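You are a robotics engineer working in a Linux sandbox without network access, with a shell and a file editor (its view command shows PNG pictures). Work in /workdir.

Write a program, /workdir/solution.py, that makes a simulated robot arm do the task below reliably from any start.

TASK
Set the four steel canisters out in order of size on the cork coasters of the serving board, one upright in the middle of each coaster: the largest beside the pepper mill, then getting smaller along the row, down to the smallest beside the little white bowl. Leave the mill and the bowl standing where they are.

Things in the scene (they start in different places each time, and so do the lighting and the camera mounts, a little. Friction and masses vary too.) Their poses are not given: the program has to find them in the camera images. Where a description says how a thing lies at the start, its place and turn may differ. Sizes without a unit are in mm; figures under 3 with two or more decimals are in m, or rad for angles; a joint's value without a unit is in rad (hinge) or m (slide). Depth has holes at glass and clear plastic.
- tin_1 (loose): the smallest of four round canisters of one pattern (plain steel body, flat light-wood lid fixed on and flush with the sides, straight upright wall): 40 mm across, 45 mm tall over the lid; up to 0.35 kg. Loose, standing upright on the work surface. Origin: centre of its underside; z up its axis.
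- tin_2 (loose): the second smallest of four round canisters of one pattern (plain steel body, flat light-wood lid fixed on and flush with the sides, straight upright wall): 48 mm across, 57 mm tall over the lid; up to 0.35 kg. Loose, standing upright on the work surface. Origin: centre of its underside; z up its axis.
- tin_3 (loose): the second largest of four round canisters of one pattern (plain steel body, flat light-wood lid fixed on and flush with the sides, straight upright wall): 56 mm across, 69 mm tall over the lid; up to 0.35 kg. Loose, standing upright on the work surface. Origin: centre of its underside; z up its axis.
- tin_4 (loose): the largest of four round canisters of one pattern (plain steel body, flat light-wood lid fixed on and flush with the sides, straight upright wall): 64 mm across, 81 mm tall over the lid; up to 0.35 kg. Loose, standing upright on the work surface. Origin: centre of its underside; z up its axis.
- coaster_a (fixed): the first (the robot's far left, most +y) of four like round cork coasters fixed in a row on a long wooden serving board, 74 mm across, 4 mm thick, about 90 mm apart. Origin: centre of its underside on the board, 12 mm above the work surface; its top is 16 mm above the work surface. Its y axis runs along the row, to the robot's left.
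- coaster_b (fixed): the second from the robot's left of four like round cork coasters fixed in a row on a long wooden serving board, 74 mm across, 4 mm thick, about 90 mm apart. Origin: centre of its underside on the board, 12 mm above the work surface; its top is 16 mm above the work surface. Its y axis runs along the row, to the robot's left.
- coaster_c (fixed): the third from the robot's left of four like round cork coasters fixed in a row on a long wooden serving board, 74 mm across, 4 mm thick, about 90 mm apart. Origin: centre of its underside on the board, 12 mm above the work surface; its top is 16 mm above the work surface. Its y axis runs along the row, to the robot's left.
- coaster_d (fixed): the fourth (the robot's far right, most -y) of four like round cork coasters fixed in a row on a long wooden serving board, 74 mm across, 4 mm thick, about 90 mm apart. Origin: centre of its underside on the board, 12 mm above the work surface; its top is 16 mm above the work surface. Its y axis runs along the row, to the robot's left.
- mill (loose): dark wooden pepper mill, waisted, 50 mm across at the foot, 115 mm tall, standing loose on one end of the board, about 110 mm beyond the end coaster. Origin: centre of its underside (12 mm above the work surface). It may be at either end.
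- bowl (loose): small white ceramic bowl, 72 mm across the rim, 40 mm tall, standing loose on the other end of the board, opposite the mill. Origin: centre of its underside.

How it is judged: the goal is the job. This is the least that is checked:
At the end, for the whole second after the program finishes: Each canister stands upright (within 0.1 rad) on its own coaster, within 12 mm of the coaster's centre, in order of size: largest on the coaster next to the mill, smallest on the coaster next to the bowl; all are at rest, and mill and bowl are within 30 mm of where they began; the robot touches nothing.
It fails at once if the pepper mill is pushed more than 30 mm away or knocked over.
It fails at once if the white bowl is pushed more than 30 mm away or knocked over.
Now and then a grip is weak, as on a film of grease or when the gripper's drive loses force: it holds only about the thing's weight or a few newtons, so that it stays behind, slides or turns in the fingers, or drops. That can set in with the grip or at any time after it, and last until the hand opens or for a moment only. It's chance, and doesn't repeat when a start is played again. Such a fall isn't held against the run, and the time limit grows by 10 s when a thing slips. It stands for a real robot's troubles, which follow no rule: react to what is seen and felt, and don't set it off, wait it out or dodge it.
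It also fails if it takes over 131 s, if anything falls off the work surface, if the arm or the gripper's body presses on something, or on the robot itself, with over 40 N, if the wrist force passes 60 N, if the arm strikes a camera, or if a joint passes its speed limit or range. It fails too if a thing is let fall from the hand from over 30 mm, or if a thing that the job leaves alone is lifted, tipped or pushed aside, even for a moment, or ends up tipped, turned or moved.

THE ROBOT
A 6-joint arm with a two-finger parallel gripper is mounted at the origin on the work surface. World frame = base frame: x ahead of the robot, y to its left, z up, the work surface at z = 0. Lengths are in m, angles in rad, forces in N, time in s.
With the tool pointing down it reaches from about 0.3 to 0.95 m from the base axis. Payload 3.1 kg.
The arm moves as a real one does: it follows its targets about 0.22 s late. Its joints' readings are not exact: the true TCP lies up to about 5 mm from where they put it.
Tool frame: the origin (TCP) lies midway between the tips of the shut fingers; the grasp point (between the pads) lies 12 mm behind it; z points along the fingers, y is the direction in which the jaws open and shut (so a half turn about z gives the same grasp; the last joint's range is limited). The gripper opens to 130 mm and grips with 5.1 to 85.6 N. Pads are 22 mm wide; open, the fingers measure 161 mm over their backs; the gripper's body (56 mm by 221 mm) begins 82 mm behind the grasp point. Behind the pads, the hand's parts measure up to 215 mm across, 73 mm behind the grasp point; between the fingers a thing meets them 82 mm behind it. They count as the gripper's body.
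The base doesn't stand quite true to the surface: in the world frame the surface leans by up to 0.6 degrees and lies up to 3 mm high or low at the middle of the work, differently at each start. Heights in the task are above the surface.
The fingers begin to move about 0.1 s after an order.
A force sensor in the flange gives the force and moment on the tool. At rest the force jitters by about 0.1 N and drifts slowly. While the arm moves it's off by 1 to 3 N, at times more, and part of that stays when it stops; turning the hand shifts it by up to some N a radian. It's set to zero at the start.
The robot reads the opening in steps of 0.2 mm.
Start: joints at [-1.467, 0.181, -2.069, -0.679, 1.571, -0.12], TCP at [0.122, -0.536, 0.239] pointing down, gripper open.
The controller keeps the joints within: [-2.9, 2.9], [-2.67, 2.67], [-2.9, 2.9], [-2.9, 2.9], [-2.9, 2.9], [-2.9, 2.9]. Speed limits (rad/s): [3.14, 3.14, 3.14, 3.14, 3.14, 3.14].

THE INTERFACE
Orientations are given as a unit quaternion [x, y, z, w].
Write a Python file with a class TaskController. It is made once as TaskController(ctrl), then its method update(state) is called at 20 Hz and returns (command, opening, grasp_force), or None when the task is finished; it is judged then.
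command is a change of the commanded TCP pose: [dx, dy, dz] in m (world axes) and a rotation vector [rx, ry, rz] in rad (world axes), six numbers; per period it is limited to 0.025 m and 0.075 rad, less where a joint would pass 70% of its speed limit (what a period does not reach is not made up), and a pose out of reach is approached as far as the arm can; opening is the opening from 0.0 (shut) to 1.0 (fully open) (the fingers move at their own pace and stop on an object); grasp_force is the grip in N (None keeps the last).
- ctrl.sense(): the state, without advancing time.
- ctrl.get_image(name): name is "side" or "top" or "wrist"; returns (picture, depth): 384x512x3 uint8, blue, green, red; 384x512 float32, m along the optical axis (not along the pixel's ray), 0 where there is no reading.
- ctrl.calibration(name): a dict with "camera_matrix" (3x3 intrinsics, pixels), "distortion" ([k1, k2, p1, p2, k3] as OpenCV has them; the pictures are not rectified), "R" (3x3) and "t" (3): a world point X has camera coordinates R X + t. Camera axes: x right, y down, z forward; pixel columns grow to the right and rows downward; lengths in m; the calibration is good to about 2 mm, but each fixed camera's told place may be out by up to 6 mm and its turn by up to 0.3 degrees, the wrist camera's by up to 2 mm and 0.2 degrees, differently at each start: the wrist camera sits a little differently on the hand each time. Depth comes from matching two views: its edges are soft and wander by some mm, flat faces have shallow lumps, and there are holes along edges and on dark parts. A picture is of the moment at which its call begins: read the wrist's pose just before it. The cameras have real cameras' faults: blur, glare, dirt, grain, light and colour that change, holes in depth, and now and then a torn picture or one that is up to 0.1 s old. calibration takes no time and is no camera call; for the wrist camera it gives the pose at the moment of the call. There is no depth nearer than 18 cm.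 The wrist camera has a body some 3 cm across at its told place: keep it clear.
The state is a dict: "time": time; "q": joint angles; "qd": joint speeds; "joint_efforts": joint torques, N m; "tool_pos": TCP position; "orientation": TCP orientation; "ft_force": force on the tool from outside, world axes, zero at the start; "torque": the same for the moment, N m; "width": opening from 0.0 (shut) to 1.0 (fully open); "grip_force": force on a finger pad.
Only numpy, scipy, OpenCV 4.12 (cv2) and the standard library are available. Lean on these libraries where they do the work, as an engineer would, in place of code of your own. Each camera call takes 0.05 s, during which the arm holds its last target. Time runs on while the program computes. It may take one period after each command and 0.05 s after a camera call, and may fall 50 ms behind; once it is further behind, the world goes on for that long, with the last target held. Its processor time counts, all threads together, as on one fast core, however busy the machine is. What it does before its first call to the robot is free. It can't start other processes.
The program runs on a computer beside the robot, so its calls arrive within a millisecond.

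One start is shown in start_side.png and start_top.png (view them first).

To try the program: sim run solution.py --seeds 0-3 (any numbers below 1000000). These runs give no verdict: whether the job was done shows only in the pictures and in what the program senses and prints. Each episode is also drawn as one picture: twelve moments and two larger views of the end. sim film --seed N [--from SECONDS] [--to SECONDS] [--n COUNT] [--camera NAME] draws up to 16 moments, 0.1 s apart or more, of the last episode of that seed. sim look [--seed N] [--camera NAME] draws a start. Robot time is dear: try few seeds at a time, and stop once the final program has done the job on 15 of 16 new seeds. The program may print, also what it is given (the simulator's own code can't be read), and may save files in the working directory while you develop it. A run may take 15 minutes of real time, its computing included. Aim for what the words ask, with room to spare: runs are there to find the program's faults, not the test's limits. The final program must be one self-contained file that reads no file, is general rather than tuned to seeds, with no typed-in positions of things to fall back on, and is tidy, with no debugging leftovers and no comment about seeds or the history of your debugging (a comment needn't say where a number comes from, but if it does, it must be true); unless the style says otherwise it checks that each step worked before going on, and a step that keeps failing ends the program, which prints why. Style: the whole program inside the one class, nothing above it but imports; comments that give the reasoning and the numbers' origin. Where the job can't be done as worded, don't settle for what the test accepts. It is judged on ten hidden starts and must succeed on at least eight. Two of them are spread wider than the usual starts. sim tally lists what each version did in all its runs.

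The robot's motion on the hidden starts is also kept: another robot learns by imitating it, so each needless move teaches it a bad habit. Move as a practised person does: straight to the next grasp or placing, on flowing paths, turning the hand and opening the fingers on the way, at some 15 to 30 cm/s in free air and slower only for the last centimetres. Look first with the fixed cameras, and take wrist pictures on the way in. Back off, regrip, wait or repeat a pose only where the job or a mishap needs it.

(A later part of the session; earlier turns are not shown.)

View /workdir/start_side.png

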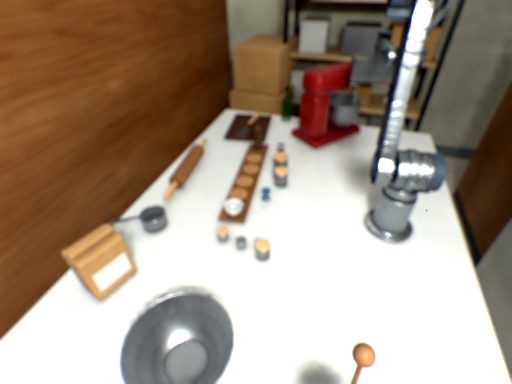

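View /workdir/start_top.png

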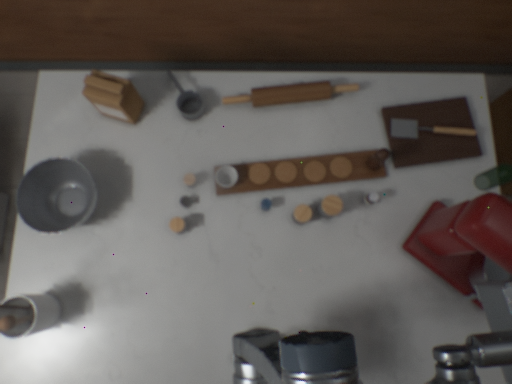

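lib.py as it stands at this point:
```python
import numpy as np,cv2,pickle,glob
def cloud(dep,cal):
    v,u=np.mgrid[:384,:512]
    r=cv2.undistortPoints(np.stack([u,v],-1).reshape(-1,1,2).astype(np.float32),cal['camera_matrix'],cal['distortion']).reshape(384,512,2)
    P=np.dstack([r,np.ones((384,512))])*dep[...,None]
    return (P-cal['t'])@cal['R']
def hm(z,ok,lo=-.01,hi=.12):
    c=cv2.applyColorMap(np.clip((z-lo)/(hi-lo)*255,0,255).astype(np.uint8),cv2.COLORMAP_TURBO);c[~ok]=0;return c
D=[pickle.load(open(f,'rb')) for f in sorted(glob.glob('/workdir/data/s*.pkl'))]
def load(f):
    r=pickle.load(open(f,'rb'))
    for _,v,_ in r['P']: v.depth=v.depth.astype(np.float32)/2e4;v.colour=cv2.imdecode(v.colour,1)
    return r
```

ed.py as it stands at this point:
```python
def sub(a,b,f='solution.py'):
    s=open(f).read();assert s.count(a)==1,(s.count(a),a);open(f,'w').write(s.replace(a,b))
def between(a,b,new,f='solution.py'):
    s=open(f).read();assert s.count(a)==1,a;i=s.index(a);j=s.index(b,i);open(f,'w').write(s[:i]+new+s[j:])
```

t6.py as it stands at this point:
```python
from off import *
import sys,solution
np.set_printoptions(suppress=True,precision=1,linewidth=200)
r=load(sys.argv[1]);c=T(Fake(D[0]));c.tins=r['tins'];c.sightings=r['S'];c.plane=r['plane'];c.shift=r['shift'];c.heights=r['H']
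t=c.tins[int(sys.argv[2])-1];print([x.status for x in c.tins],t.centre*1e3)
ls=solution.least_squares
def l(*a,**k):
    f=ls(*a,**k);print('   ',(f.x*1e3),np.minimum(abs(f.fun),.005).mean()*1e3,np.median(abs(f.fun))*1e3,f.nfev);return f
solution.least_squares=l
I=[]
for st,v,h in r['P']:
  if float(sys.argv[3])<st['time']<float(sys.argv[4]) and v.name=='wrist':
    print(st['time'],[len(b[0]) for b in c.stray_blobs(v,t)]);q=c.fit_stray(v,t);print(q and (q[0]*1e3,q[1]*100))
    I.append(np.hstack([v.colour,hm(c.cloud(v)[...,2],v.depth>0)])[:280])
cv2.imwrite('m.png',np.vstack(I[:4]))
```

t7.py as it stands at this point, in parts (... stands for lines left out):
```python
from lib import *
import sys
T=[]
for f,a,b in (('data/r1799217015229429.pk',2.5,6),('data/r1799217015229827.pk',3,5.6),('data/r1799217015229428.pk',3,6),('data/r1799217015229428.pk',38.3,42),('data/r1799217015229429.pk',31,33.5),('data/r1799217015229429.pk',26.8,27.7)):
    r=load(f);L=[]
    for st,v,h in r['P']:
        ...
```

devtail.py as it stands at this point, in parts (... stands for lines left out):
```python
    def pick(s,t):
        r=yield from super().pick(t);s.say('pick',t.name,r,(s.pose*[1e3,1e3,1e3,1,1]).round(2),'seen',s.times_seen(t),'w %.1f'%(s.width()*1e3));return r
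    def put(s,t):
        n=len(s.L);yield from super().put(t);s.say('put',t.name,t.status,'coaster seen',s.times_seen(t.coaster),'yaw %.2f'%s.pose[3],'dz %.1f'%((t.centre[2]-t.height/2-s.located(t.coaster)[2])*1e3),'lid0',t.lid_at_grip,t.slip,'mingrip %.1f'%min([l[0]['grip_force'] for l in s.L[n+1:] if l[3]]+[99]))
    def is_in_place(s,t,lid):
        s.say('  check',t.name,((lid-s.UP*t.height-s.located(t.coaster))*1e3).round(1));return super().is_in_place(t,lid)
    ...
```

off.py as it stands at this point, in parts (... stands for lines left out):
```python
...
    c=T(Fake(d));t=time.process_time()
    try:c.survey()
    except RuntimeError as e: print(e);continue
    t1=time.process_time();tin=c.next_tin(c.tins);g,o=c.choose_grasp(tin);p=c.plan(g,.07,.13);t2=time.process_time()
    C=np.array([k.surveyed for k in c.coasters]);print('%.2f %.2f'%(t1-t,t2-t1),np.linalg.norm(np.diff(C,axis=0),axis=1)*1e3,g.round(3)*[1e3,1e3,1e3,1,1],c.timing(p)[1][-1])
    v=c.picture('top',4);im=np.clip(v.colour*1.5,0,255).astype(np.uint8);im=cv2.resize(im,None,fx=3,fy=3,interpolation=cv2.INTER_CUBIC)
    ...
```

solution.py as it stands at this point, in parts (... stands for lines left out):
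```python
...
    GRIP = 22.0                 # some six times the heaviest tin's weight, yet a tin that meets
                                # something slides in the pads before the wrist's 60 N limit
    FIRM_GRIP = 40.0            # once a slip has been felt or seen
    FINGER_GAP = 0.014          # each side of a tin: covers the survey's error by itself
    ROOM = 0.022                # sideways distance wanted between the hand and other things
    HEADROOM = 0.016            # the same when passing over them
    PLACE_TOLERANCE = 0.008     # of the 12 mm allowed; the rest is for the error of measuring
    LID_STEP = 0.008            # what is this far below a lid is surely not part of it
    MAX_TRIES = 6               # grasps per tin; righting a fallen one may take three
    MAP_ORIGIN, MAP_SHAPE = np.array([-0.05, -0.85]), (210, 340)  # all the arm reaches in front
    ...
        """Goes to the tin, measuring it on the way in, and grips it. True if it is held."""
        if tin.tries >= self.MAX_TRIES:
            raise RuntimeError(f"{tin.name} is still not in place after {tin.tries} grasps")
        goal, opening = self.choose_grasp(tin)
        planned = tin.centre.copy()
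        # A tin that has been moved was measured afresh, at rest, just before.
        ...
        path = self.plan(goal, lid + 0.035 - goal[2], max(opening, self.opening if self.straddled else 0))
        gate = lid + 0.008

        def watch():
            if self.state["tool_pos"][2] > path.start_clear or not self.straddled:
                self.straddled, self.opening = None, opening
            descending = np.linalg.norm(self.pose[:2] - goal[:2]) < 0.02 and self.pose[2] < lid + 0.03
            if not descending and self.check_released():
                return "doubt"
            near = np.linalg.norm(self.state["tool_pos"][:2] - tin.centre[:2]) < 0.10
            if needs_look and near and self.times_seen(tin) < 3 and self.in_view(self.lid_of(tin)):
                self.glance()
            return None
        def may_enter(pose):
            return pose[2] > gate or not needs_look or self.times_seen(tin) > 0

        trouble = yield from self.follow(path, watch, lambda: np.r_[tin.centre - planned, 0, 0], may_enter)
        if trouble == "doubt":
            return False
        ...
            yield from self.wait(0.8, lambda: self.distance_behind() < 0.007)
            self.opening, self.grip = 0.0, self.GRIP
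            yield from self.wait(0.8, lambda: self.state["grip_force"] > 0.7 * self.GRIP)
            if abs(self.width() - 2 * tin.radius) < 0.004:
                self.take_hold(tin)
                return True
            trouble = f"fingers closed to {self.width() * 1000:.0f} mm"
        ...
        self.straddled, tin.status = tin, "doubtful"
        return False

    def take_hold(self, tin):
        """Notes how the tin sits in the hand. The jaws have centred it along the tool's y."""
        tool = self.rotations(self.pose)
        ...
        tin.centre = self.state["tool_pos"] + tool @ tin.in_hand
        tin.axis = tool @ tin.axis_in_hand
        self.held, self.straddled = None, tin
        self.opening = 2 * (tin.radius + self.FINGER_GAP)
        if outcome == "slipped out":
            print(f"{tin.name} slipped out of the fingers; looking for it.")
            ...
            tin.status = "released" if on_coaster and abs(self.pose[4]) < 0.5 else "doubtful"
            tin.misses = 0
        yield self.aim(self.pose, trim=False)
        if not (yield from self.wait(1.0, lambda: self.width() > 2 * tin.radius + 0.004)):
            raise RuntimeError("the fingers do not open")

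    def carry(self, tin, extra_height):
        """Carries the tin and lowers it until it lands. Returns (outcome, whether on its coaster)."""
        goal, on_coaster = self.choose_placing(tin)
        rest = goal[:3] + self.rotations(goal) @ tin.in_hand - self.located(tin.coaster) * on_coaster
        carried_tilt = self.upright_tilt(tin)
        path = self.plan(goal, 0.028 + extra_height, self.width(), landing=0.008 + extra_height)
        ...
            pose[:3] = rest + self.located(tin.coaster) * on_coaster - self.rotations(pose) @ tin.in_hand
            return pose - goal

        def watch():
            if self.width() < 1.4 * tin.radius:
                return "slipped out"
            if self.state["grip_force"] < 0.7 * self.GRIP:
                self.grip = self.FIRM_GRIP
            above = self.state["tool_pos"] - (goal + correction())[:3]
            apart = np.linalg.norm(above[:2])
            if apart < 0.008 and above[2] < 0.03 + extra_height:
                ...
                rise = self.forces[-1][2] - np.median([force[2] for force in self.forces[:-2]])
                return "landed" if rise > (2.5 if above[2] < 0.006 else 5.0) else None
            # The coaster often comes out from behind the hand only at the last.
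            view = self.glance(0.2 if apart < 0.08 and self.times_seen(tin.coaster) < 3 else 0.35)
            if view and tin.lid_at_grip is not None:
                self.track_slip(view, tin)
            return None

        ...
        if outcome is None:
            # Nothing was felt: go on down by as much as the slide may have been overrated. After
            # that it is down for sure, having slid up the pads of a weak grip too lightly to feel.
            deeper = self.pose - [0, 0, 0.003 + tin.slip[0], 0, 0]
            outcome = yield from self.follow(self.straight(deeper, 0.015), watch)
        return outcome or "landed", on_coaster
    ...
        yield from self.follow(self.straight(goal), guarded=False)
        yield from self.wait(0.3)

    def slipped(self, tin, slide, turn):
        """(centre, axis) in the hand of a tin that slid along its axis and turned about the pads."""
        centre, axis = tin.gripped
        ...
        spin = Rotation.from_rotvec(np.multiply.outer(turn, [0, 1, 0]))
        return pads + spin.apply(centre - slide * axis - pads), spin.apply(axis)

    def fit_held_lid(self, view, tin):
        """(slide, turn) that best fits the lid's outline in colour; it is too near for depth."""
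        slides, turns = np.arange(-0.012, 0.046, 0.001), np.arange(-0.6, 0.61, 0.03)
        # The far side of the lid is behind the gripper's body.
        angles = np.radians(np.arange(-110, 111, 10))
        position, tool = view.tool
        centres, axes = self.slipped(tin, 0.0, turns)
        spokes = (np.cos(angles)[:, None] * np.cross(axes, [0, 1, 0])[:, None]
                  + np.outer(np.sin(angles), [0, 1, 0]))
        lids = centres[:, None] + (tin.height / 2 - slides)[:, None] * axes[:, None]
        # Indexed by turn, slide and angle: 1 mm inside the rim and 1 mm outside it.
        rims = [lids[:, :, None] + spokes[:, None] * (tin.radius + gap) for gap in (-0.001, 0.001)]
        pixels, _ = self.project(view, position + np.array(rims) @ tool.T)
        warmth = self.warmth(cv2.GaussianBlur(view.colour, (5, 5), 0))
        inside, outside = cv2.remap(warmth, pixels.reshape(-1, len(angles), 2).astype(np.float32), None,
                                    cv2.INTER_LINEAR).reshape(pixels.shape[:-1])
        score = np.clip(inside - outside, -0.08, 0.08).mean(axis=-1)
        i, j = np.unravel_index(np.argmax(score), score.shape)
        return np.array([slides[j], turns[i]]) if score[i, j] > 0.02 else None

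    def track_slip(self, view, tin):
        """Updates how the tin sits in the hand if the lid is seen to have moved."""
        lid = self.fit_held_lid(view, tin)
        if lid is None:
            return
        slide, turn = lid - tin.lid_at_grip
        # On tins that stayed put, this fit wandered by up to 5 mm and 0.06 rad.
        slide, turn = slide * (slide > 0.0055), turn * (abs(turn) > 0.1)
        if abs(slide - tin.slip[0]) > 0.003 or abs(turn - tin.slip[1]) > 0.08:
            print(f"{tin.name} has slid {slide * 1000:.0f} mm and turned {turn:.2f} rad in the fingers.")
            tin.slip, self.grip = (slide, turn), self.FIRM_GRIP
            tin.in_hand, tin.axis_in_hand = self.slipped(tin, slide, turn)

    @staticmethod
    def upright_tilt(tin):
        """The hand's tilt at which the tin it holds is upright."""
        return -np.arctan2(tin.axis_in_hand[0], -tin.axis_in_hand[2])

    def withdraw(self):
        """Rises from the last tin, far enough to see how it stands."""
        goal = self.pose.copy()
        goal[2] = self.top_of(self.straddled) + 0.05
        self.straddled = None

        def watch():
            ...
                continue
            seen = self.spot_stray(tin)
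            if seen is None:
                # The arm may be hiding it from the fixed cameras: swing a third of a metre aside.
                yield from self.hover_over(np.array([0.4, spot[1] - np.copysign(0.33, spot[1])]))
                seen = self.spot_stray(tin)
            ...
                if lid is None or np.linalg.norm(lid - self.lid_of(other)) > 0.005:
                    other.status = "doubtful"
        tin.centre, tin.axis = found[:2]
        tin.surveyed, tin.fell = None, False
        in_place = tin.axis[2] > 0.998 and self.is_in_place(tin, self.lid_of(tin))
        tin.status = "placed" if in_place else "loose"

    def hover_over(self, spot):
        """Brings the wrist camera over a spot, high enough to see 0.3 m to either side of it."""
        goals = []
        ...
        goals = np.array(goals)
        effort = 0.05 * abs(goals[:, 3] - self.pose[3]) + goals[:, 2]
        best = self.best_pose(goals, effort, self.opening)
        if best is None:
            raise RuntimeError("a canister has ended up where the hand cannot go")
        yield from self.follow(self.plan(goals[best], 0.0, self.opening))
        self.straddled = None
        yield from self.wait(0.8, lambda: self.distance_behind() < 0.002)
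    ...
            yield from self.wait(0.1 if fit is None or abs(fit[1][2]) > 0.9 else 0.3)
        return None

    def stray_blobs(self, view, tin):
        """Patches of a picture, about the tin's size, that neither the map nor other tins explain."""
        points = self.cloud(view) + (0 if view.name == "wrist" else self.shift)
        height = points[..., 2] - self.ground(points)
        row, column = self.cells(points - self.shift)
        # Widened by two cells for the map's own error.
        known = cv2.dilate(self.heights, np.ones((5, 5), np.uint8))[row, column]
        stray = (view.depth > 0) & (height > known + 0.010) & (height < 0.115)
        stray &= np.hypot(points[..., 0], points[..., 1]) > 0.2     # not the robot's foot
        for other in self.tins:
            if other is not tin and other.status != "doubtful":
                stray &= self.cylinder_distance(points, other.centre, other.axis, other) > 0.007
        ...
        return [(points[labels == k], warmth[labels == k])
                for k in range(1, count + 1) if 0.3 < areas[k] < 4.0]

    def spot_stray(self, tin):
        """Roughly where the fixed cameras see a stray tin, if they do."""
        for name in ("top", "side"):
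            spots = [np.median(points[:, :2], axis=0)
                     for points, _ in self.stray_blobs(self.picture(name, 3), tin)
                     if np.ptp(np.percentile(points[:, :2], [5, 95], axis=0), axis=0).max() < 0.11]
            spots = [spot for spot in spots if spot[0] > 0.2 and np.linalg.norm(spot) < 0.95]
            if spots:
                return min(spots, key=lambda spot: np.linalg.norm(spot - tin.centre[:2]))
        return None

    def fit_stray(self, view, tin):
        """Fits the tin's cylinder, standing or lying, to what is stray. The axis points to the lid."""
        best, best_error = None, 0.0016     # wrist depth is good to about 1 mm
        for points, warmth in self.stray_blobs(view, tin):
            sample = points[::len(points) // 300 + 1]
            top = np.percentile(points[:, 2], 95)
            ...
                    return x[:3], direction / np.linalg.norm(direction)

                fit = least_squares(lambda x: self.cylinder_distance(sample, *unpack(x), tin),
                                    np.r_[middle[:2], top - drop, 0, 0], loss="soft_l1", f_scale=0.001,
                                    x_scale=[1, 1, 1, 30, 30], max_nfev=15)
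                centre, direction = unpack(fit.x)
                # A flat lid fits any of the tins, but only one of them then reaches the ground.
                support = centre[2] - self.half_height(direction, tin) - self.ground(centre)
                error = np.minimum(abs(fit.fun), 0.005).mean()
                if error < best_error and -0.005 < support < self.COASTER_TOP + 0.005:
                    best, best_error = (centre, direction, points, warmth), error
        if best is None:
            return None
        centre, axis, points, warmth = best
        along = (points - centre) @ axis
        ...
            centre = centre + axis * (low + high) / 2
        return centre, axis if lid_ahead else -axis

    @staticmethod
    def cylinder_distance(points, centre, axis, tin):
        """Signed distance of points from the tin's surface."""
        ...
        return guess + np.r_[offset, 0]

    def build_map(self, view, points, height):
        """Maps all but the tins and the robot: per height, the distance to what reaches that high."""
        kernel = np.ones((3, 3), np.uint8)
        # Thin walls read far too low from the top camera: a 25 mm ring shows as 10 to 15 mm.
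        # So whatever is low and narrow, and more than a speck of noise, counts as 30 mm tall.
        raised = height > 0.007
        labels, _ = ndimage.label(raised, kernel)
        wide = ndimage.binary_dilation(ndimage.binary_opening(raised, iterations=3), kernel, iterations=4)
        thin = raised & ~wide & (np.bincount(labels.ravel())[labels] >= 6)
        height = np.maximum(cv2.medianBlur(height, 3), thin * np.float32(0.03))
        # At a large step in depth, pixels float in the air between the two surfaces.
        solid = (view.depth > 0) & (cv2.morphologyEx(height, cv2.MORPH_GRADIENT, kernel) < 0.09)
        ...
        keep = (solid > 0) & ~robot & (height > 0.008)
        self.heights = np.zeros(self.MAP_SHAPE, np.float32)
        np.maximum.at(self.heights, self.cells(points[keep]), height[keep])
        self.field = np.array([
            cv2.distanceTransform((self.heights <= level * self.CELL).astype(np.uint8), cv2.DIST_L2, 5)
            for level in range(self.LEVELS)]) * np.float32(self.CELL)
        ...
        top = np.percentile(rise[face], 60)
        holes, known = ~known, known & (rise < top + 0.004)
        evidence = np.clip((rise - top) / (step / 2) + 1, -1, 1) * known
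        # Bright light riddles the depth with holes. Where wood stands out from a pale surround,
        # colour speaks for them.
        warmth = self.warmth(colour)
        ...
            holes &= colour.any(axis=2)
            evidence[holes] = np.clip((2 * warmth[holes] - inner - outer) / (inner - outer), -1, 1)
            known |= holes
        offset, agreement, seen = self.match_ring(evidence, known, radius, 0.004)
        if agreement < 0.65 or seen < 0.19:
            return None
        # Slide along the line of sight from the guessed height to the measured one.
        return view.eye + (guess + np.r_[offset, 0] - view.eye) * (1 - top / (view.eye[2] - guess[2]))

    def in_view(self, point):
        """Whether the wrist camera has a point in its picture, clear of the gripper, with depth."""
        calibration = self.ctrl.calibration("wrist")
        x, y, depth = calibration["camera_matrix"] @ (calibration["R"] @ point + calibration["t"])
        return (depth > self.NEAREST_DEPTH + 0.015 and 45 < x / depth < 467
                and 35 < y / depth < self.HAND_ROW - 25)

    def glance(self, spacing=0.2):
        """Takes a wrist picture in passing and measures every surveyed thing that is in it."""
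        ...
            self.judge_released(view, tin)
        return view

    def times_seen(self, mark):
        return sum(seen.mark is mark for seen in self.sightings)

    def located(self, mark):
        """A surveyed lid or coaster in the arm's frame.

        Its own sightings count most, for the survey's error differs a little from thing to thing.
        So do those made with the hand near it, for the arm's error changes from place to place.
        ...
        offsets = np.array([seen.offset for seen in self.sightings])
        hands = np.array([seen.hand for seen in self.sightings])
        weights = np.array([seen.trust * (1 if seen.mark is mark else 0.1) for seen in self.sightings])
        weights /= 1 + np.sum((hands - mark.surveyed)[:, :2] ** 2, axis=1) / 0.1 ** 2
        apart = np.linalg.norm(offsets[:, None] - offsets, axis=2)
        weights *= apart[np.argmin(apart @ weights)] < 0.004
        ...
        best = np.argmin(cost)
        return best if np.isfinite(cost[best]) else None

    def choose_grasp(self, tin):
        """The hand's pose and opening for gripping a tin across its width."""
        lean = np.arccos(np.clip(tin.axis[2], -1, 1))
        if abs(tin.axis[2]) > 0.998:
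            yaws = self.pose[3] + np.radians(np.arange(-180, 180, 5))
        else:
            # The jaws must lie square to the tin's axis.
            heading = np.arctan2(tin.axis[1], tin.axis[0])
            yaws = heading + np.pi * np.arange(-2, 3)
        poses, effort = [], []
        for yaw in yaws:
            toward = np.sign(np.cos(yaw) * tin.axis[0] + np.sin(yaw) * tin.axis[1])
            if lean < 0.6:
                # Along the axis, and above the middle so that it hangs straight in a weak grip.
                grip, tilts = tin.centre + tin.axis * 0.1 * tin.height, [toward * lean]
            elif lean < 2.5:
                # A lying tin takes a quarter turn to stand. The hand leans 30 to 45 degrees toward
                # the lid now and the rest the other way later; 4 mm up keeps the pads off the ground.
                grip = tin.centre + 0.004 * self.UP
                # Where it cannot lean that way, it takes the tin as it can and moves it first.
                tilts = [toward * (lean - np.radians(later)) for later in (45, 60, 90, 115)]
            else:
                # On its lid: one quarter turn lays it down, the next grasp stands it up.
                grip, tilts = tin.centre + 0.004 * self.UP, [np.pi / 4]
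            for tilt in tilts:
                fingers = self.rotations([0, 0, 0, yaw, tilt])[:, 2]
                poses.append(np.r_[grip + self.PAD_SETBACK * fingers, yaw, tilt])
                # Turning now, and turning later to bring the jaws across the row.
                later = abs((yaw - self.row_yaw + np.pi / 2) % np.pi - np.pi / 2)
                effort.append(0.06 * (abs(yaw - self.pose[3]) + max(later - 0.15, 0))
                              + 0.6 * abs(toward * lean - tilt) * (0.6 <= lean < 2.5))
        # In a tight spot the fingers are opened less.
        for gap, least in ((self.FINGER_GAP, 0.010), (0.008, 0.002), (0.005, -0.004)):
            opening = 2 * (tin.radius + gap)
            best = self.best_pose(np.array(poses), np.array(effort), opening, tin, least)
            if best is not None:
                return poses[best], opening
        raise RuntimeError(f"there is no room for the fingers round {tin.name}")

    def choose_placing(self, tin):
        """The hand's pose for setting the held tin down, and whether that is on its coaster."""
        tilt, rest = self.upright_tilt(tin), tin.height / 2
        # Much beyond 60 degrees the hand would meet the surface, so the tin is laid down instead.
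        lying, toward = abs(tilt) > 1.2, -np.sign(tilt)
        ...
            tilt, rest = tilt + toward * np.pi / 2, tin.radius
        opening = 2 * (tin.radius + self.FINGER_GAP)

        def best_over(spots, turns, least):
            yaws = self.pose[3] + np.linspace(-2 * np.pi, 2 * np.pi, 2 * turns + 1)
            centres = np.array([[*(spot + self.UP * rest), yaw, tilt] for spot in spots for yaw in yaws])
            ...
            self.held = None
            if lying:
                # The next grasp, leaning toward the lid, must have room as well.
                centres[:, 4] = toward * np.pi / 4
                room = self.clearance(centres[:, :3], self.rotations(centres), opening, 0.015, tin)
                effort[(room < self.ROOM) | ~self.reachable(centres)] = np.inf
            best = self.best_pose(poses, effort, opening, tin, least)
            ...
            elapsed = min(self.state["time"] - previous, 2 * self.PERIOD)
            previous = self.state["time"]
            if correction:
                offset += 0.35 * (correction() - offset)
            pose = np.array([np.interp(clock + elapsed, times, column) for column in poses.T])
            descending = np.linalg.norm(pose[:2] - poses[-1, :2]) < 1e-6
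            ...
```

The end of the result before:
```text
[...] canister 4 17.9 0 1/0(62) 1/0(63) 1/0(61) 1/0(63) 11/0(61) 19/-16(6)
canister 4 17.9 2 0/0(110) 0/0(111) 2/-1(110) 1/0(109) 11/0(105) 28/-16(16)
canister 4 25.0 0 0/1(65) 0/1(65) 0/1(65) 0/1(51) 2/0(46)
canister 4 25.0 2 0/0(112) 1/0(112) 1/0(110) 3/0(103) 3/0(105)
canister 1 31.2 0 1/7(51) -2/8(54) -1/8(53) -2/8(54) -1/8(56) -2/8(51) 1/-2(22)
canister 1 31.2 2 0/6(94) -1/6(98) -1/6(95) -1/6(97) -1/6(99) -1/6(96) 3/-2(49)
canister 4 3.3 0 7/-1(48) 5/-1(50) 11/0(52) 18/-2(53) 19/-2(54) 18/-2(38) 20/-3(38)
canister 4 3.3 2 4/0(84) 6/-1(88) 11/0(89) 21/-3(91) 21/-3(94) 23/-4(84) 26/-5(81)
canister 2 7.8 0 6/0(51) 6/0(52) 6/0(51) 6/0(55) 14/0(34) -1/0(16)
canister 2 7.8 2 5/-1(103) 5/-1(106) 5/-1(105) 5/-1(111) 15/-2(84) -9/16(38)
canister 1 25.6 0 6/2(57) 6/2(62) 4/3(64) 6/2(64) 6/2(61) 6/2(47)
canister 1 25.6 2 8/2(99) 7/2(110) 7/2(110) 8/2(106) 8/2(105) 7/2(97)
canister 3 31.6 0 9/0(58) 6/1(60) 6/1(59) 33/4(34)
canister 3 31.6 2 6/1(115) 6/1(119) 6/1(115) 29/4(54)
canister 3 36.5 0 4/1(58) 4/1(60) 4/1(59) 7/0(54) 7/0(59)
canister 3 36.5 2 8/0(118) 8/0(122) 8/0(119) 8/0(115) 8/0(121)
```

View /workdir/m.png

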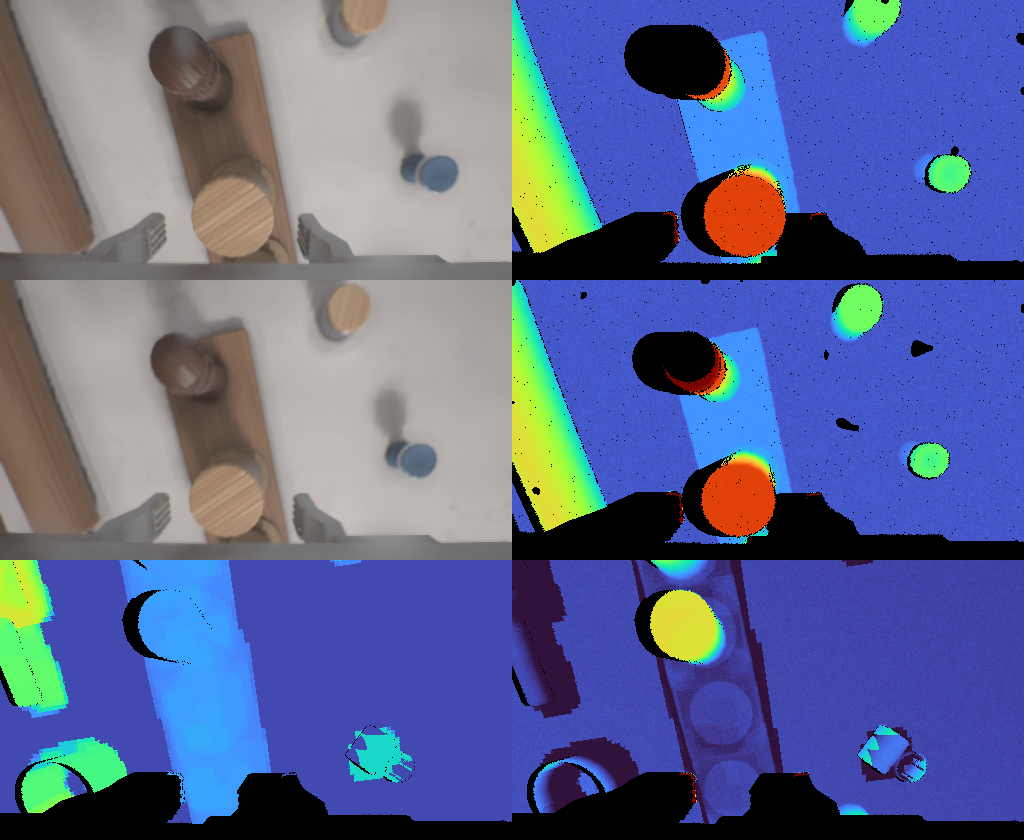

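```bash
cd /workdir; python3 - <<'E'
from lib import *
np.set_printoptions(suppress=True,precision=1,linewidth=200)
r=load('data/r1799217015229429.pk')
for s in r['S']:
    if s.mark is r['tins'][0]: print(s.offset*1e3,s.hand*1e3,round(s.trust,2))
E
python3 - <<'E'
from ed import *
between("    def take_hold(","    def put(",'''    def take_hold(self, tin, span):
        """Notes how the tin sits in the hand. The jaws have centred it along the tool's y."""
        tool = self.rotations(self.pose)
        tin.in_hand = tool.T @ (tin.centre - self.pose[:3]) * [1, 0, 1]
        tin.axis_in_hand = tool.T @ tin.axis
        tin.span, tin.slide, tin.lid_at_grip = span, 0.0, None
        tin.surveyed, tin.status = None, "held"
        self.held, self.straddled = tin, None

''')
between("    def slipped(","    @staticmethod\n    def upright_tilt",'''    def fit_held_lid(self, view, tin):
        """Tool x and z of the held tin's lid, from its outline: it is too near for depth.

        The outline's size gives the distance. A tin hanging from above its middle hardly turns,
        so the lid is taken to be level.
        """
        xs = np.arange(-0.014, 0.0145, 0.001)
        zs = -self.PAD_SETBACK - (0.5 - self.GRIP_RISE) * tin.height + np.arange(-0.012, 0.046, 0.001)
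        lids = np.dstack(np.broadcast_arrays(xs[:, None], 0, zs))[:, :, None]
        angles = np.radians(np.arange(-150, 151, 10))
        spokes = np.c_[np.cos(angles), np.sin(angles), 0 * angles]
        rims = np.array([lids + spokes * (tin.radius + gap) for gap in (-0.001, 0.001)])
        position, tool = view.tool
        pixels, _ = self.project(view, position + rims @ tool.T)
        colour = cv2.GaussianBlur(view.colour, (5, 5), 0)
        cues = np.dstack([self.warmth(colour), np.log1p(colour[..., 2].astype(np.float32))])
        inside, outside = cv2.remap(cues, pixels.reshape(-1, len(angles), 2).astype(np.float32), None,
                                    cv2.INTER_LINEAR).reshape(pixels.shape)
        # Over the board the steel wall mirrors wood, and only the step in brightness is left.
        step = inside - outside
        edge = np.clip(step[..., 0], -0.08, 0.08) + 0.3 * np.minimum(abs(step[..., 1]), 0.3)
        visible = pixels[1, ..., 1] < self.HAND_ROW
        score = (edge * visible).sum(axis=-1) / np.maximum(visible.sum(axis=-1), 20)
        i, j = np.unravel_index(np.argmax(score), score.shape)
        # A lid in the fingers scored 0.06 to 0.12 in trials, an empty hand less than 0.05.
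        return (xs[i], zs[j]) if score[i, j] > 0.055 else None

    def track_in_hand(self, view, tin):
        """Updates where the tin is in the hand, and squeezes harder if it has slid."""
        lid = self.fit_held_lid(view, tin) if tin.axis_in_hand[2] < -0.95 else None
        if lid is None:
            return
        if tin.lid_at_grip is None:
            tin.lid_at_grip, tin.in_hand[0] = lid, lid[0]
        # On tins that stayed put the fit wandered by 3 mm.
        further = lid[1] - tin.lid_at_grip[1] - tin.slide
        if further > 0.0045:
            tin.slide += further
            tin.in_hand = np.array([lid[0], 0, tin.in_hand[2] + further])
            self.grip = self.FIRM_GRIP
            print(f"{tin.name} has slid {tin.slide * 1000:.0f} mm in the fingers.")

''')
sub('''            if view and tin.lid_at_grip is not None:
                self.track_slip(view, tin)''','''            if view:
                self.track_in_hand(view, tin)''')
sub("0.003 + tin.slip[0]","0.003 + tin.slide")
between("        rest = goal[:3] + self.rot","        def watch():\n            if self.width() <",'''        tool = self.rotations(goal)
        planned, gripped = self.located(tin.coaster), tin.in_hand.copy()
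        path = self.plan(goal, 0.028 + extra_height, self.width(), landing=0.008 + extra_height)

        def correction():
            """Keeps the tin, not the hand, on course as it slides and as the coaster is seen better."""
            return (self.located(tin.coaster) - planned) * on_coaster - tool @ (tin.in_hand - gripped)

''')
sub("(goal + correction())[:3]","goal[:3] - correction()")
sub("offset += 0.35 * (correction() - offset)","offset[:3] += 0.35 * (correction() - offset[:3])")
sub("lambda: np.r_[tin.centre - planned, 0, 0], may","lambda: tin.centre - planned, may")
sub("    FINGER_GAP =","    GRIP_RISE = 0.1             # of its height above a tin's middle: it hangs straight if the grip fails\n    FINGER_GAP =")
between("    def choose_grasp(","    def choose_placing(",'''    def choose_grasp(self, tin):
        """The hand's pose for gripping a tin, the tin's width there, and the opening to come in with."""
        lean = np.arccos(np.clip(tin.axis[2], -1, 1))
        heading = np.arctan2(tin.axis[1], tin.axis[0])
        any_yaw = self.pose[3] + np.radians(np.arange(-180, 180, 5))
        # Unless the tin stands straight, the jaws must lie square to its axis.
        square = [(heading + k * np.pi, (-1.0) ** k) for k in range(-2, 3)]
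        across = 2 * tin.radius
        # 4 mm above the middle keeps the corners of leaning pads off the ground.
        grip = tin.centre + 0.004 * self.UP
        if lean < 0.6:
            grip = tin.centre + tin.axis * self.GRIP_RISE * tin.height
            angles = [(yaw, 0) for yaw in any_yaw] if lean < 0.06 else [(yaw, s * lean) for yaw, s in square]
            choices = [(across, angles)]
        elif lean < 2.5:
            # A lying tin takes a quarter turn to stand: the hand leans 45 or 30 degrees toward the
            # lid now and the rest the other way later. Failing that it is moved by its ends first.
            choices = [(across, [(yaw, s * (lean - np.radians(later))) for yaw, s in square])
                       for later in (45, 60)]
            choices.append((tin.height, [(yaw + np.pi / 2, 0) for yaw, _ in square]))
        else:
            # On its lid: one quarter turn lays it down, the next grasp stands it up.
            choices = [(across, [(yaw, np.pi / 4) for yaw in any_yaw])]
        # In a tight spot the fingers are opened less.
        gaps = ((self.FINGER_GAP, 0.010), (0.008, 0.002), (0.005, -0.004))
        for (gap, least), (span, angles) in itertools.product(gaps, choices):
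            poses = np.c_[np.tile(grip, (len(angles), 1)), angles]
            poses[:, :3] += self.PAD_SETBACK * self.rotations(poses)[..., 2]
            # Turning now, and turning later to bring the jaws across the row.
            later = abs((poses[:, 3] - self.row_yaw + np.pi / 2) % np.pi - np.pi / 2)
            effort = 0.06 * (abs(poses[:, 3] - self.pose[3]) + np.maximum(later - 0.15, 0))
            best = self.best_pose(poses, effort, span + 2 * gap, tin, least)
            if best is not None:
                return poses[best], span, span + 2 * gap
        raise RuntimeError(f"there is no room for the fingers round {tin.name}")

''')
sub("goal, opening = self.choose_grasp(tin)","goal, span, opening = self.choose_grasp(tin)")
sub('''abs(self.width() - 2 * tin.radius) < 0.004:
                self.take_hold(tin)''','''abs(self.width() - span) < 0.004:
                self.take_hold(tin, span)''')
sub("        self.opening = 2 * (tin.radius + self.FINGER_GAP)","        self.opening = tin.span + 2 * self.FINGER_GAP")
sub("self.width() > 2 * tin.radius + 0.004","self.width() > tin.span + 0.004")
sub("1.4 * tin.radius","0.7 * tin.span")
between("        tilt, rest = self.upright_tilt","        def best_over",'''        # The tilt at which the tin is upright. Much beyond 60 degrees the hand would meet the
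        # surface, so then, or if it is held by its ends, the tin is laid down instead.
        tilt = -np.arctan2(tin.axis_in_hand[0], -tin.axis_in_hand[2])
        by_ends = abs(tin.axis_in_hand[1]) > 0.7
        lying, rest = by_ends or abs(tilt) > 1.2, tin.height / 2
        if lying:
            tilt, rest = 0.0 if by_ends else tilt - np.copysign(np.pi / 2, tilt), tin.radius
        opening = tin.span + 2 * self.FINGER_GAP

''')
between("                centres[:, 4] = toward","                room = self.clearance(centres",'''                axes = self.rotations(poses) @ tin.axis_in_hand
                centres[:, 3], centres[:, 4] = np.arctan2(axes[:, 1], axes[:, 0]), np.pi / 4
''')
between("    @staticmethod\n    def upright_tilt","    def withdraw","")
# disc fit: colour only where depth is too sparse
between("        # Bright light riddles","        if agreement < 0.65",'''        offset, agreement, seen = self.match_ring(evidence, known, radius, 0.004)
        # Bright light riddles the depth with holes. Where wood stands out from a pale surround,
        # colour speaks for them.
        warmth = self.warmth(colour)
        inner = np.median(warmth[face & (abs(rise - top) < 0.003)])
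        outer = np.percentile(warmth[spread > radius + 0.012], 85)
        if seen < 0.6 and inner > outer + 0.05:
            holes &= colour.any(axis=2)
            evidence[holes] = np.clip((2 * warmth[holes] - inner - outer) / (inner - outer), -1, 1)
            filled = self.match_ring(evidence, known | holes, radius, 0.004)
            if filled[1] > 0.65:
                offset, agreement, seen = filled
''')
between("    def times_seen(","    def located(",'''    def times_seen(self, mark):
        """How often a mark was measured with the hand near enough to share the arm's error there."""
        return sum(seen.mark is mark and np.linalg.norm((seen.hand - mark.surveyed)[:2]) < 0.08
                   for seen in self.sightings)

''')
sub("axis=1) / 0.1 ** 2","axis=1) / 0.06 ** 2")
sub("tin.centre[:2]) < 0.10\n","tin.centre[:2]) < 0.075\n")
sub("self.times_seen(tin) < 3 and","self.times_seen(tin) < 2 and")
sub("self.times_seen(tin.coaster) < 3","self.times_seen(tin.coaster) < 2")
# stray search
between("    def stray_blobs(","        stray &= np.hypot",'''    def stray_blobs(self, view, tin):
        """Patches of a picture, about the tin's size, that neither the map nor other tins explain."""
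        points = self.cloud(view) + (0 if view.name == "wrist" else self.shift)
        height = points[..., 2] - self.ground(points)
        # Widened by two cells for the map's own error. A falling tin may have pushed a small thin
        # thing aside and taken its place, so those count only at the board's height.
        known = np.where(self.heights == self.THIN_HEIGHT, np.float32(self.COASTER_TOP), self.heights)
        known = cv2.dilate(known, np.ones((5, 5), np.uint8))[self.cells(points - self.shift)]
        stray = (view.depth > 0) & (height > known + 0.010) & (height < 0.115)
''')
sub("thin * np.float32(0.03))","thin * self.THIN_HEIGHT)")
sub("    LID_STEP =","    THIN_HEIGHT = np.float32(0.03)  # assumed of things too thin for the top camera to measure\n    LID_STEP =")
sub(" counts as 30 mm tall."," is mapped as taller.")
between("    def spot_stray(","    def fit_stray(",'''    def spot_stray(self, tin):
        """Roughly where the top camera sees a stray tin, if it does."""
        spots = [np.median(points[:, :2], axis=0)
                 for points, _ in self.stray_blobs(self.picture("top", 3), tin)
                 if np.ptp(np.percentile(points[:, :2], [5, 95], axis=0), axis=0).max() < 0.11]
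        spots = [spot for spot in spots if spot[0] > 0.2 and np.linalg.norm(spot) < 0.95]
        return min(spots, key=lambda spot: np.linalg.norm(spot - tin.centre[:2]), default=None)

''')
sub("from the fixed cameras: swing","from the top camera: swing")
sub("        best, best_error = None, 0.0016     # wrist depth is good to about 1 mm\n","        # Wrist depth is good to about 1 mm. A patch may include something that the tin touches.\n        best, best_share = None, 0.6\n")
between("                error = np.minimum(abs(fit.fun)","        if best is None:\n            return None\n        centre, axis, points",'''                on_tin = abs(self.cylinder_distance(points, centre, direction, tin)) < 0.002
                if on_tin.mean() > best_share and -0.005 < support < self.COASTER_TOP + 0.005:
                    best, best_share = (centre, direction, points[on_tin], warmth[on_tin]), on_tin.mean()
''')
sub('loss="soft_l1", f_scale=0.001,','loss="cauchy", f_scale=0.002,')
sub('''        tin.surveyed, tin.fell = None, False
''','''        if tin.fell:
            self.remap_round(view, tin)
        tin.surveyed, tin.fell = None, False
''')
sub('''    def hover_over(''','''    def remap_round(self, view, tin):
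        """Maps the small things near a fallen tin afresh, in case it has moved them."""
        points = self.cloud(view)[view.depth > 0]
        points = points[np.linalg.norm(points[:, :2] - tin.centre[:2], axis=1) < 0.12]
        height = points[:, 2] - self.ground(points)
        for other in self.tins:
            height[self.cylinder_distance(points, other.centre, other.axis, other) < 0.006] = 0
        cells = self.cells(points - self.shift)
        self.heights[cells] *= self.heights[cells] > 0.07
        np.maximum.at(self.heights, cells, np.where(height > 0.008, height, 0))
        self.build_field()

    def hover_over(''')
sub('''        self.field = np.array([''','''        self.build_field()

    def build_field(self):
        """For each height, the sideways distance from every cell to whatever reaches that high."""
        self.field = np.array([''')
sub('"""Maps all but the tins and the robot: per height, the distance to what reaches that high."""','"""A map of the heights of everything but the tins and the robot."""')
sub("t.slip,","t.slide,",'devtail.py')
sub("'lid0',t.lid_at_grip","'lid0',t.lid_at_grip and np.round(t.lid_at_grip,3)",'devtail.py')
sub("g,o=c.choose_grasp","g,_,o=c.choose_grasp",'off.py')
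E
python3 t6.py data/r1799217015229429.pk 1 33.5 42 | grep -v '^  ';python3 t6.py data/r1799217015229428.pk 4 32.5 36 | grep -v '^  '; sed -n 1,330p solution.py
```

```text
[5.7 7.6 0.3] [479.4 -59.1 100. ] 0.19
[ 6.7  9.2 -0.1] [544.1   8.5 114.8] 0.19
[ 6.9  9.8 -0.2] [583.6  42.  117.9] 0.27
[ 7.1 10.1 -0.4] [617.6  69.4 103.3] 0.32
[ 6.2 10.5 -1.8] [645.7  97.8  43.4] 1.0
[ 6.5 11.2 -1.7] [645.8  97.8  43.4] 1.0
[ 5.8 10.2 -1.7] [644.3  98.5  54.1] 0.81
[ 6.  10.2 -1.3] [642.8 100.   67.6] 0.86
['doubtful', 'loose', 'placed', 'placed'] [586.1 190.7  73.7]
34.775 [1439, 330]
(array([441.7, 247.3,  22.2]), array([67.3, 74. , -0.7]))
35.0667 [1422, 385]
(array([441.5, 246.9,  22.3]), array([67. , 74.2,  0.5]))
38.1333 [2415]
None
38.425 [2469]
None
40.6417 [1418]
(array([441.2, 246.3,  22.4]), array([66.7, 74.5, -0.2]))
40.9167 [1399]
(array([441.1, 246.1,  22.4]), array([66.7, 74.5, -0.7]))
['placed', 'placed', 'placed', 'placed'] [ 658.5 -153.8   58.4]
33.5333 [5411, 762]
(array([ 584.6, -110.9,   49.3]), array([-23.7,   1.8,  97.1]))
33.825 [5413, 747]
(array([ 584.5, -110.9,   49. ]), array([-24.1,   1.7,  97. ]))
35.0667 [4368, 1237]
(array([ 584.9, -111.2,   48.9]), array([-23.8,   1.7,  97.1]))
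35.3583 [4326, 1234]
(array([ 584.7, -111.3,   49. ]), array([-23.7,   1.8,  97.1]))
import itertools
from types import SimpleNamespace

import cv2
import numpy as np
from scipy import ndimage
from scipy.interpolate import BSpline
from scipy.optimize import least_squares
from scipy.spatial.transform import Rotation


class TaskController:
    """Sets four canisters ("tins") on their coasters, the largest beside the mill.

    The top camera finds everything once and gives a height map to plan paths in. Its errors
    and the arm's can add up to more than the 12 mm allowed, so wrist pictures taken in passing
    tie that survey to the arm's own readings. Each grasp is checked by the fingers, each landing
    by the force sensor, and each placed tin by the wrist camera. A tin that slips is found
    again and picked up as it lies.

    A hand pose is [x, y, z, yaw, tilt]: the TCP, the heading of the tool's x axis, and a turn
    about the jaw axis, which always stays level. Tilt is zero unless a tin has fallen over.
    The steps of the job are generators that yield one arm command per period.
    """

    # From the task description.
    PERIOD = 0.05
    TIN_SIZES = ((0.020, 0.045), (0.024, 0.057), (0.028, 0.069), (0.032, 0.081))  # radius, height
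    COASTER_RADIUS, COASTER_PITCH, COASTER_TOP, BOARD_TOP = 0.037, 0.090, 0.016, 0.012
    MAX_OPENING, PAD_SETBACK = 0.130, 0.012
    STEP_LIMIT, TURN_LIMIT = 0.025, 0.075
    NEAREST_DEPTH = 0.18

    # Measured on the robot, from depth pictures of it and from logged moves.
    WRIST_SETBACK = 0.247       # TCP to where the last two joint axes cross
    WRIST_LINK = 0.193          # from there to the fourth joint
    ARM_OFFSET = 0.0685         # the arm's plane lies this far left of the base axis
    SHOULDER_HEIGHT = 0.245
    DELAY, LAG = 0.09, 0.074    # the arm answers with this delay and two such first-order lags
    HAND_ROW = 255              # below this row of a wrist picture there is only the gripper

    # Chosen.
    SPEED, ACCELERATION = 0.27, 0.8
    TURN_RADIUS = 0.24          # a radian counts as this much path: 1.1 rad/s at full speed
    GRIP = 22.0                 # some six times the heaviest tin's weight, yet a tin that meets
                                # something slides in the pads before the wrist's 60 N limit
    FIRM_GRIP = 40.0            # once a slip has been felt or seen
    GRIP_RISE = 0.1             # of its height above a tin's middle: it hangs straight if the grip fails
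    FINGER_GAP = 0.014          # each side of a tin: covers the survey's error by itself
    ROOM = 0.022                # sideways distance wanted between the hand and other things
    HEADROOM = 0.016            # the same when passing over them
    PLACE_TOLERANCE = 0.008     # of the 12 mm allowed; the rest is for the error of measuring
    THIN_HEIGHT = np.float32(0.03)  # assumed of things too thin for the top camera to measure
    LID_STEP = 0.008            # what is this far below a lid is surely not part of it
    MAX_TRIES = 6               # grasps per tin; righting a fallen one may take three
    MAP_ORIGIN, MAP_SHAPE = np.array([-0.05, -0.85]), (210, 340)  # all the arm reaches in front
    CELL, LEVELS = 0.005, 84    # 5 mm voxels, up to 0.42 m
    UP = np.array([0.0, 0.0, 1.0])

    def __init__(self, ctrl):
        self.ctrl = ctrl
        self.state = ctrl.sense()
        tool = Rotation.from_quat(self.state["orientation"])
        heading = tool.apply([1, 0, 0])
        self.pose = np.r_[self.state["tool_pos"], np.arctan2(heading[1], heading[0]), 0.0]
        self.sent = (self.pose[:3].copy(), tool)
        self.history = [(self.state["time"] - 1.0, self.pose.copy())]
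        self.lagged = np.array([self.pose, self.pose])
        self.trim = np.zeros(6)
        self.forces = [self.state["ft_force"]]
        self.opening, self.grip = self.MAX_OPENING, self.GRIP
        self.held = None            # the tin in the hand
        self.straddled = None       # the tin that stands between the open fingers
        self.rays = {}
        self.sightings = []
        self.shift = np.zeros(3)    # from the top camera's frame to the arm's
        self.last_picture = -np.inf
        self.steps = self.job()

    def update(self, state):
        self.state = state
        self.forces = self.forces[-11:] + [state["ft_force"]]
        try:
            command = next(self.steps)
        except StopIteration:
            print("Done: all four canisters were seen standing on their coasters.")
            return None
        except RuntimeError as reason:
            print(f"Stopped: {reason}.")
            return None
        return command, self.opening / self.MAX_OPENING, self.grip

    # ------------------------------------------------------------------ the job

    def job(self):
        self.survey()
        while True:
            doubtful = [tin for tin in self.tins if tin.status == "doubtful"]
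            loose = [tin for tin in self.tins if tin.status == "loose"]
            if doubtful:
                yield from self.find_again(doubtful[0])
            elif loose:
                tin = self.next_tin(loose)
                if (yield from self.pick(tin)):
                    yield from self.put(tin)
            elif self.straddled:
                yield from self.withdraw()
            elif any(tin.status == "released" for tin in self.tins):
                for tin in self.tins:
                    if tin.status == "released":
                        tin.status = "doubtful"
            else:
                return

    def next_tin(self, loose):
        """The first tin of the order that needs the least travel with an empty hand."""
        for tin in loose:
            # One that has been handled already may lie in the way of the others.
            if tin.tries:
                return tin

        def travel(order):
            starts = [self.pose] + [tin.coaster.surveyed for tin in order]
            return sum(np.linalg.norm(a[:2] - tin.centre[:2]) for a, tin in zip(starts, order))
        return min(itertools.permutations(loose), key=travel)[0]

    def pick(self, tin):
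        """Goes to the tin, measuring it on the way in, and grips it. True if it is held."""
        if tin.tries >= self.MAX_TRIES:
            raise RuntimeError(f"{tin.name} is still not in place after {tin.tries} grasps")
        goal, span, opening = self.choose_grasp(tin)
        planned = tin.centre.copy()
        # A tin that has been moved was measured afresh, at rest, just before.
        needs_look = tin.surveyed is not None
        lid = self.top_of(tin)
        path = self.plan(goal, lid + 0.035 - goal[2], max(opening, self.opening if self.straddled else 0))
        gate = lid + 0.008

        def watch():
            if self.state["tool_pos"][2] > path.start_clear or not self.straddled:
                self.straddled, self.opening = None, opening
            descending = np.linalg.norm(self.pose[:2] - goal[:2]) < 0.02 and self.pose[2] < lid + 0.03
            if not descending and self.check_released():
                return "doubt"
            near = np.linalg.norm(self.state["tool_pos"][:2] - tin.centre[:2]) < 0.075
            if needs_look and near and self.times_seen(tin) < 2 and self.in_view(self.lid_of(tin)):
                self.glance()
            return None

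        def may_enter(pose):
            return pose[2] > gate or not needs_look or self.times_seen(tin) > 0

        trouble = yield from self.follow(path, watch, lambda: tin.centre - planned, may_enter)
        if trouble == "doubt":
            return False
        tin.tries += 1
        if trouble is None:
            # The fingers start 0.1 s late, by when the arm has made up these last millimetres.
            yield from self.wait(0.8, lambda: self.distance_behind() < 0.007)
            self.opening, self.grip = 0.0, self.GRIP
            yield from self.wait(0.8, lambda: self.state["grip_force"] > 0.7 * self.GRIP)
            if abs(self.width() - span) < 0.004:
                self.take_hold(tin, span)
                return True
            trouble = f"fingers closed to {self.width() * 1000:.0f} mm"
        print(f"{tin.name}: grasp failed ({trouble}); looking again.")
        self.opening = opening
        yield from self.wait(0.6, lambda: self.width() > opening - 0.004)
        self.straddled, tin.status = tin, "doubtful"
        return False

    def take_hold(self, tin, span):
        """Notes how the tin sits in the hand. The jaws have centred it along the tool's y."""
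        tool = self.rotations(self.pose)
        tin.in_hand = tool.T @ (tin.centre - self.pose[:3]) * [1, 0, 1]
        tin.axis_in_hand = tool.T @ tin.axis
        tin.span, tin.slide, tin.lid_at_grip = span, 0.0, None
        tin.surveyed, tin.status = None, "held"
        self.held, self.straddled = tin, None

    def put(self, tin):
        """Takes the held tin to its coaster, or failing that to a free spot, and lets it go."""
        for bumps in range(3):
            outcome, on_coaster = yield from self.carry(tin, 0.02 * bumps)
            if outcome != "bumped":
                break
            # It must hang lower than thought: ease back the way it came, and go higher.
            print(f"{tin.name} touched something on the way; lifting it clear.")
            yield from self.back_off()
        else:
            raise RuntimeError(f"{tin.name} keeps meeting something on the way")
        tool = self.rotations(self.pose)
        tin.centre = self.state["tool_pos"] + tool @ tin.in_hand
        tin.axis = tool @ tin.axis_in_hand
        self.held, self.straddled = None, tin
        self.opening = tin.span + 2 * self.FINGER_GAP
        if outcome == "slipped out":
            print(f"{tin.name} slipped out of the fingers; looking for it.")
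            tin.status, tin.fell = "doubtful", True
        else:
            self.pose[2] = self.state["tool_pos"][2]    # takes the pressure off
            # One that has been turned over gets a proper look, also at which end is up.
            tin.status = "released" if on_coaster and abs(self.pose[4]) < 0.5 else "doubtful"
            tin.misses = 0
        yield self.aim(self.pose, trim=False)
        if not (yield from self.wait(1.0, lambda: self.width() > tin.span + 0.004)):
            raise RuntimeError("the fingers do not open")

    def carry(self, tin, extra_height):
        """Carries the tin and lowers it until it lands. Returns (outcome, whether on its coaster)."""
        goal, on_coaster = self.choose_placing(tin)
        tool = self.rotations(goal)
        planned, gripped = self.located(tin.coaster), tin.in_hand.copy()
        path = self.plan(goal, 0.028 + extra_height, self.width(), landing=0.008 + extra_height)

        def correction():
            """Keeps the tin, not the hand, on course as it slides and as the coaster is seen better."""
            return (self.located(tin.coaster) - planned) * on_coaster - tool @ (tin.in_hand - gripped)

        def watch():
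            if self.width() < 0.7 * tin.span:
                return "slipped out"
            if self.state["grip_force"] < 0.7 * self.GRIP:
                self.grip = self.FIRM_GRIP
            above = self.state["tool_pos"] - goal[:3] - correction()
            apart = np.linalg.norm(above[:2])
            if apart < 0.008 and above[2] < 0.03 + extra_height:
                # The reading is off by 1 to 3 N in motion, so only a fresh rise counts.
                rise = self.forces[-1][2] - np.median([force[2] for force in self.forces[:-2]])
                return "landed" if rise > (2.5 if above[2] < 0.006 else 5.0) else None
            # The coaster often comes out from behind the hand only at the last.
            view = self.glance(0.2 if apart < 0.08 and self.times_seen(tin.coaster) < 2 else 0.35)
            if view:
                self.track_in_hand(view, tin)
            return None

        outcome = yield from self.follow(path, watch, correction)
        if outcome is None:
            # Nothing was felt: go on down by as much as the slide may have been overrated. After
            # that it is down for sure, having slid up the pads of a weak grip too lightly to feel.
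            deeper = self.pose - [0, 0, 0.003 + tin.slide, 0, 0]
            outcome = yield from self.follow(self.straight(deeper, 0.015), watch)
        return outcome or "landed", on_coaster

    def back_off(self):
        """Retreats 15 mm against the last motion, and 25 mm upward."""
        back = self.lagged[1, :3] - self.lagged[0, :3]
        goal = self.pose + np.r_[0.015 * back / (np.linalg.norm(back) + 1e-9) + 0.025 * self.UP, 0, 0]
        yield from self.follow(self.straight(goal), guarded=False)
        yield from self.wait(0.3)

    def fit_held_lid(self, view, tin):
        """Tool x and z of the held tin's lid, from its outline: it is too near for depth.

        The outline's size gives the distance. A tin hanging from above its middle hardly turns,
        so the lid is taken to be level.
        """
        xs = np.arange(-0.014, 0.0145, 0.001)
        zs = -self.PAD_SETBACK - (0.5 - self.GRIP_RISE) * tin.height + np.arange(-0.012, 0.046, 0.001)
        lids = np.dstack(np.broadcast_arrays(xs[:, None], 0, zs))[:, :, None]
        angles = np.radians(np.arange(-150, 151, 10))
        spokes = np.c_[np.cos(angles), np.sin(angles), 0 * angles]
        rims = np.array([lids + spokes * (tin.radius + gap) for gap in (-0.001, 0.001)])
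        position, tool = view.tool
        pixels, _ = self.project(view, position + rims @ tool.T)
        colour = cv2.GaussianBlur(view.colour, (5, 5), 0)
        cues = np.dstack([self.warmth(colour), np.log1p(colour[..., 2].astype(np.float32))])
        inside, outside = cv2.remap(cues, pixels.reshape(-1, len(angles), 2).astype(np.float32), None,
                                    cv2.INTER_LINEAR).reshape(pixels.shape)
        # Over the board the steel wall mirrors wood, and only the step in brightness is left.
        step = inside - outside
        edge = np.clip(step[..., 0], -0.08, 0.08) + 0.3 * np.minimum(abs(step[..., 1]), 0.3)
        visible = pixels[1, ..., 1] < self.HAND_ROW
        score = (edge * visible).sum(axis=-1) / np.maximum(visible.sum(axis=-1), 20)
        i, j = np.unravel_index(np.argmax(score), score.shape)
        # A lid in the fingers scored 0.06 to 0.12 in trials, an empty hand less than 0.05.
        return (xs[i], zs[j]) if score[i, j] > 0.055 else None

    def track_in_hand(self, view, tin):
        """Updates where the tin is in the hand, and squeezes harder if it has slid."""
        lid = self.fit_held_lid(view, tin) if tin.axis_in_hand[2] < -0.95 else None
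        if lid is None:
            return
        if tin.lid_at_grip is None:
            tin.lid_at_grip, tin.in_hand[0] = lid, lid[0]
        # On tins that stayed put the fit wandered by 3 mm.
        further = lid[1] - tin.lid_at_grip[1] - tin.slide
        if further > 0.0045:
            tin.slide += further
            tin.in_hand = np.array([lid[0], 0, tin.in_hand[2] + further])
            self.grip = self.FIRM_GRIP
            print(f"{tin.name} has slid {tin.slide * 1000:.0f} mm in the fingers.")

    def withdraw(self):
        """Rises from the last tin, far enough to see how it stands."""
        goal = self.pose.copy()
        goal[2] = self.top_of(self.straddled) + 0.05
        self.straddled = None

        def watch():
            self.check_released()

        yield from self.follow(self.straight(goal), watch)
        yield from self.wait(0.6, lambda: self.check_released() or (
            all(tin.status != "released" for tin in self.tins) and self.distance_behind() < 0.003))

    def check_released(self):
        """Looks at a tin just let go, once the hand is above it. True if one is in doubt."""
        if any(tin.status == "released" and self.in_view(self.lid_of(tin)) for tin in self.tins):
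            self.glance()
        return any(tin.status == "doubtful" for tin in self.tins)

    def judge_released(self, view, tin):
        lid = self.fit_disc(view, self.lid_of(tin), tin.radius, self.LID_STEP)
        if lid is not None and self.is_in_place(tin, lid):
            tin.status, tin.centre = "placed", lid - self.UP * tin.height / 2
            return
        # One picture may be old or torn; two bad ones are worth stopping for.
        tin.misses += 1
        if tin.misses >= 2:
            tin.status = "doubtful"

    def is_in_place(self, tin, lid):
        error = lid - self.UP * tin.height - self.located(tin.coaster)
        return np.linalg.norm(error[:2]) < self.PLACE_TOLERANCE and abs(error[2]) < 0.006

    # ------------------------------------------------------------------ after a mishap

    def find_again(self, tin):
        """Finds where and how a tin has come to rest, with the wrist camera over it."""
```

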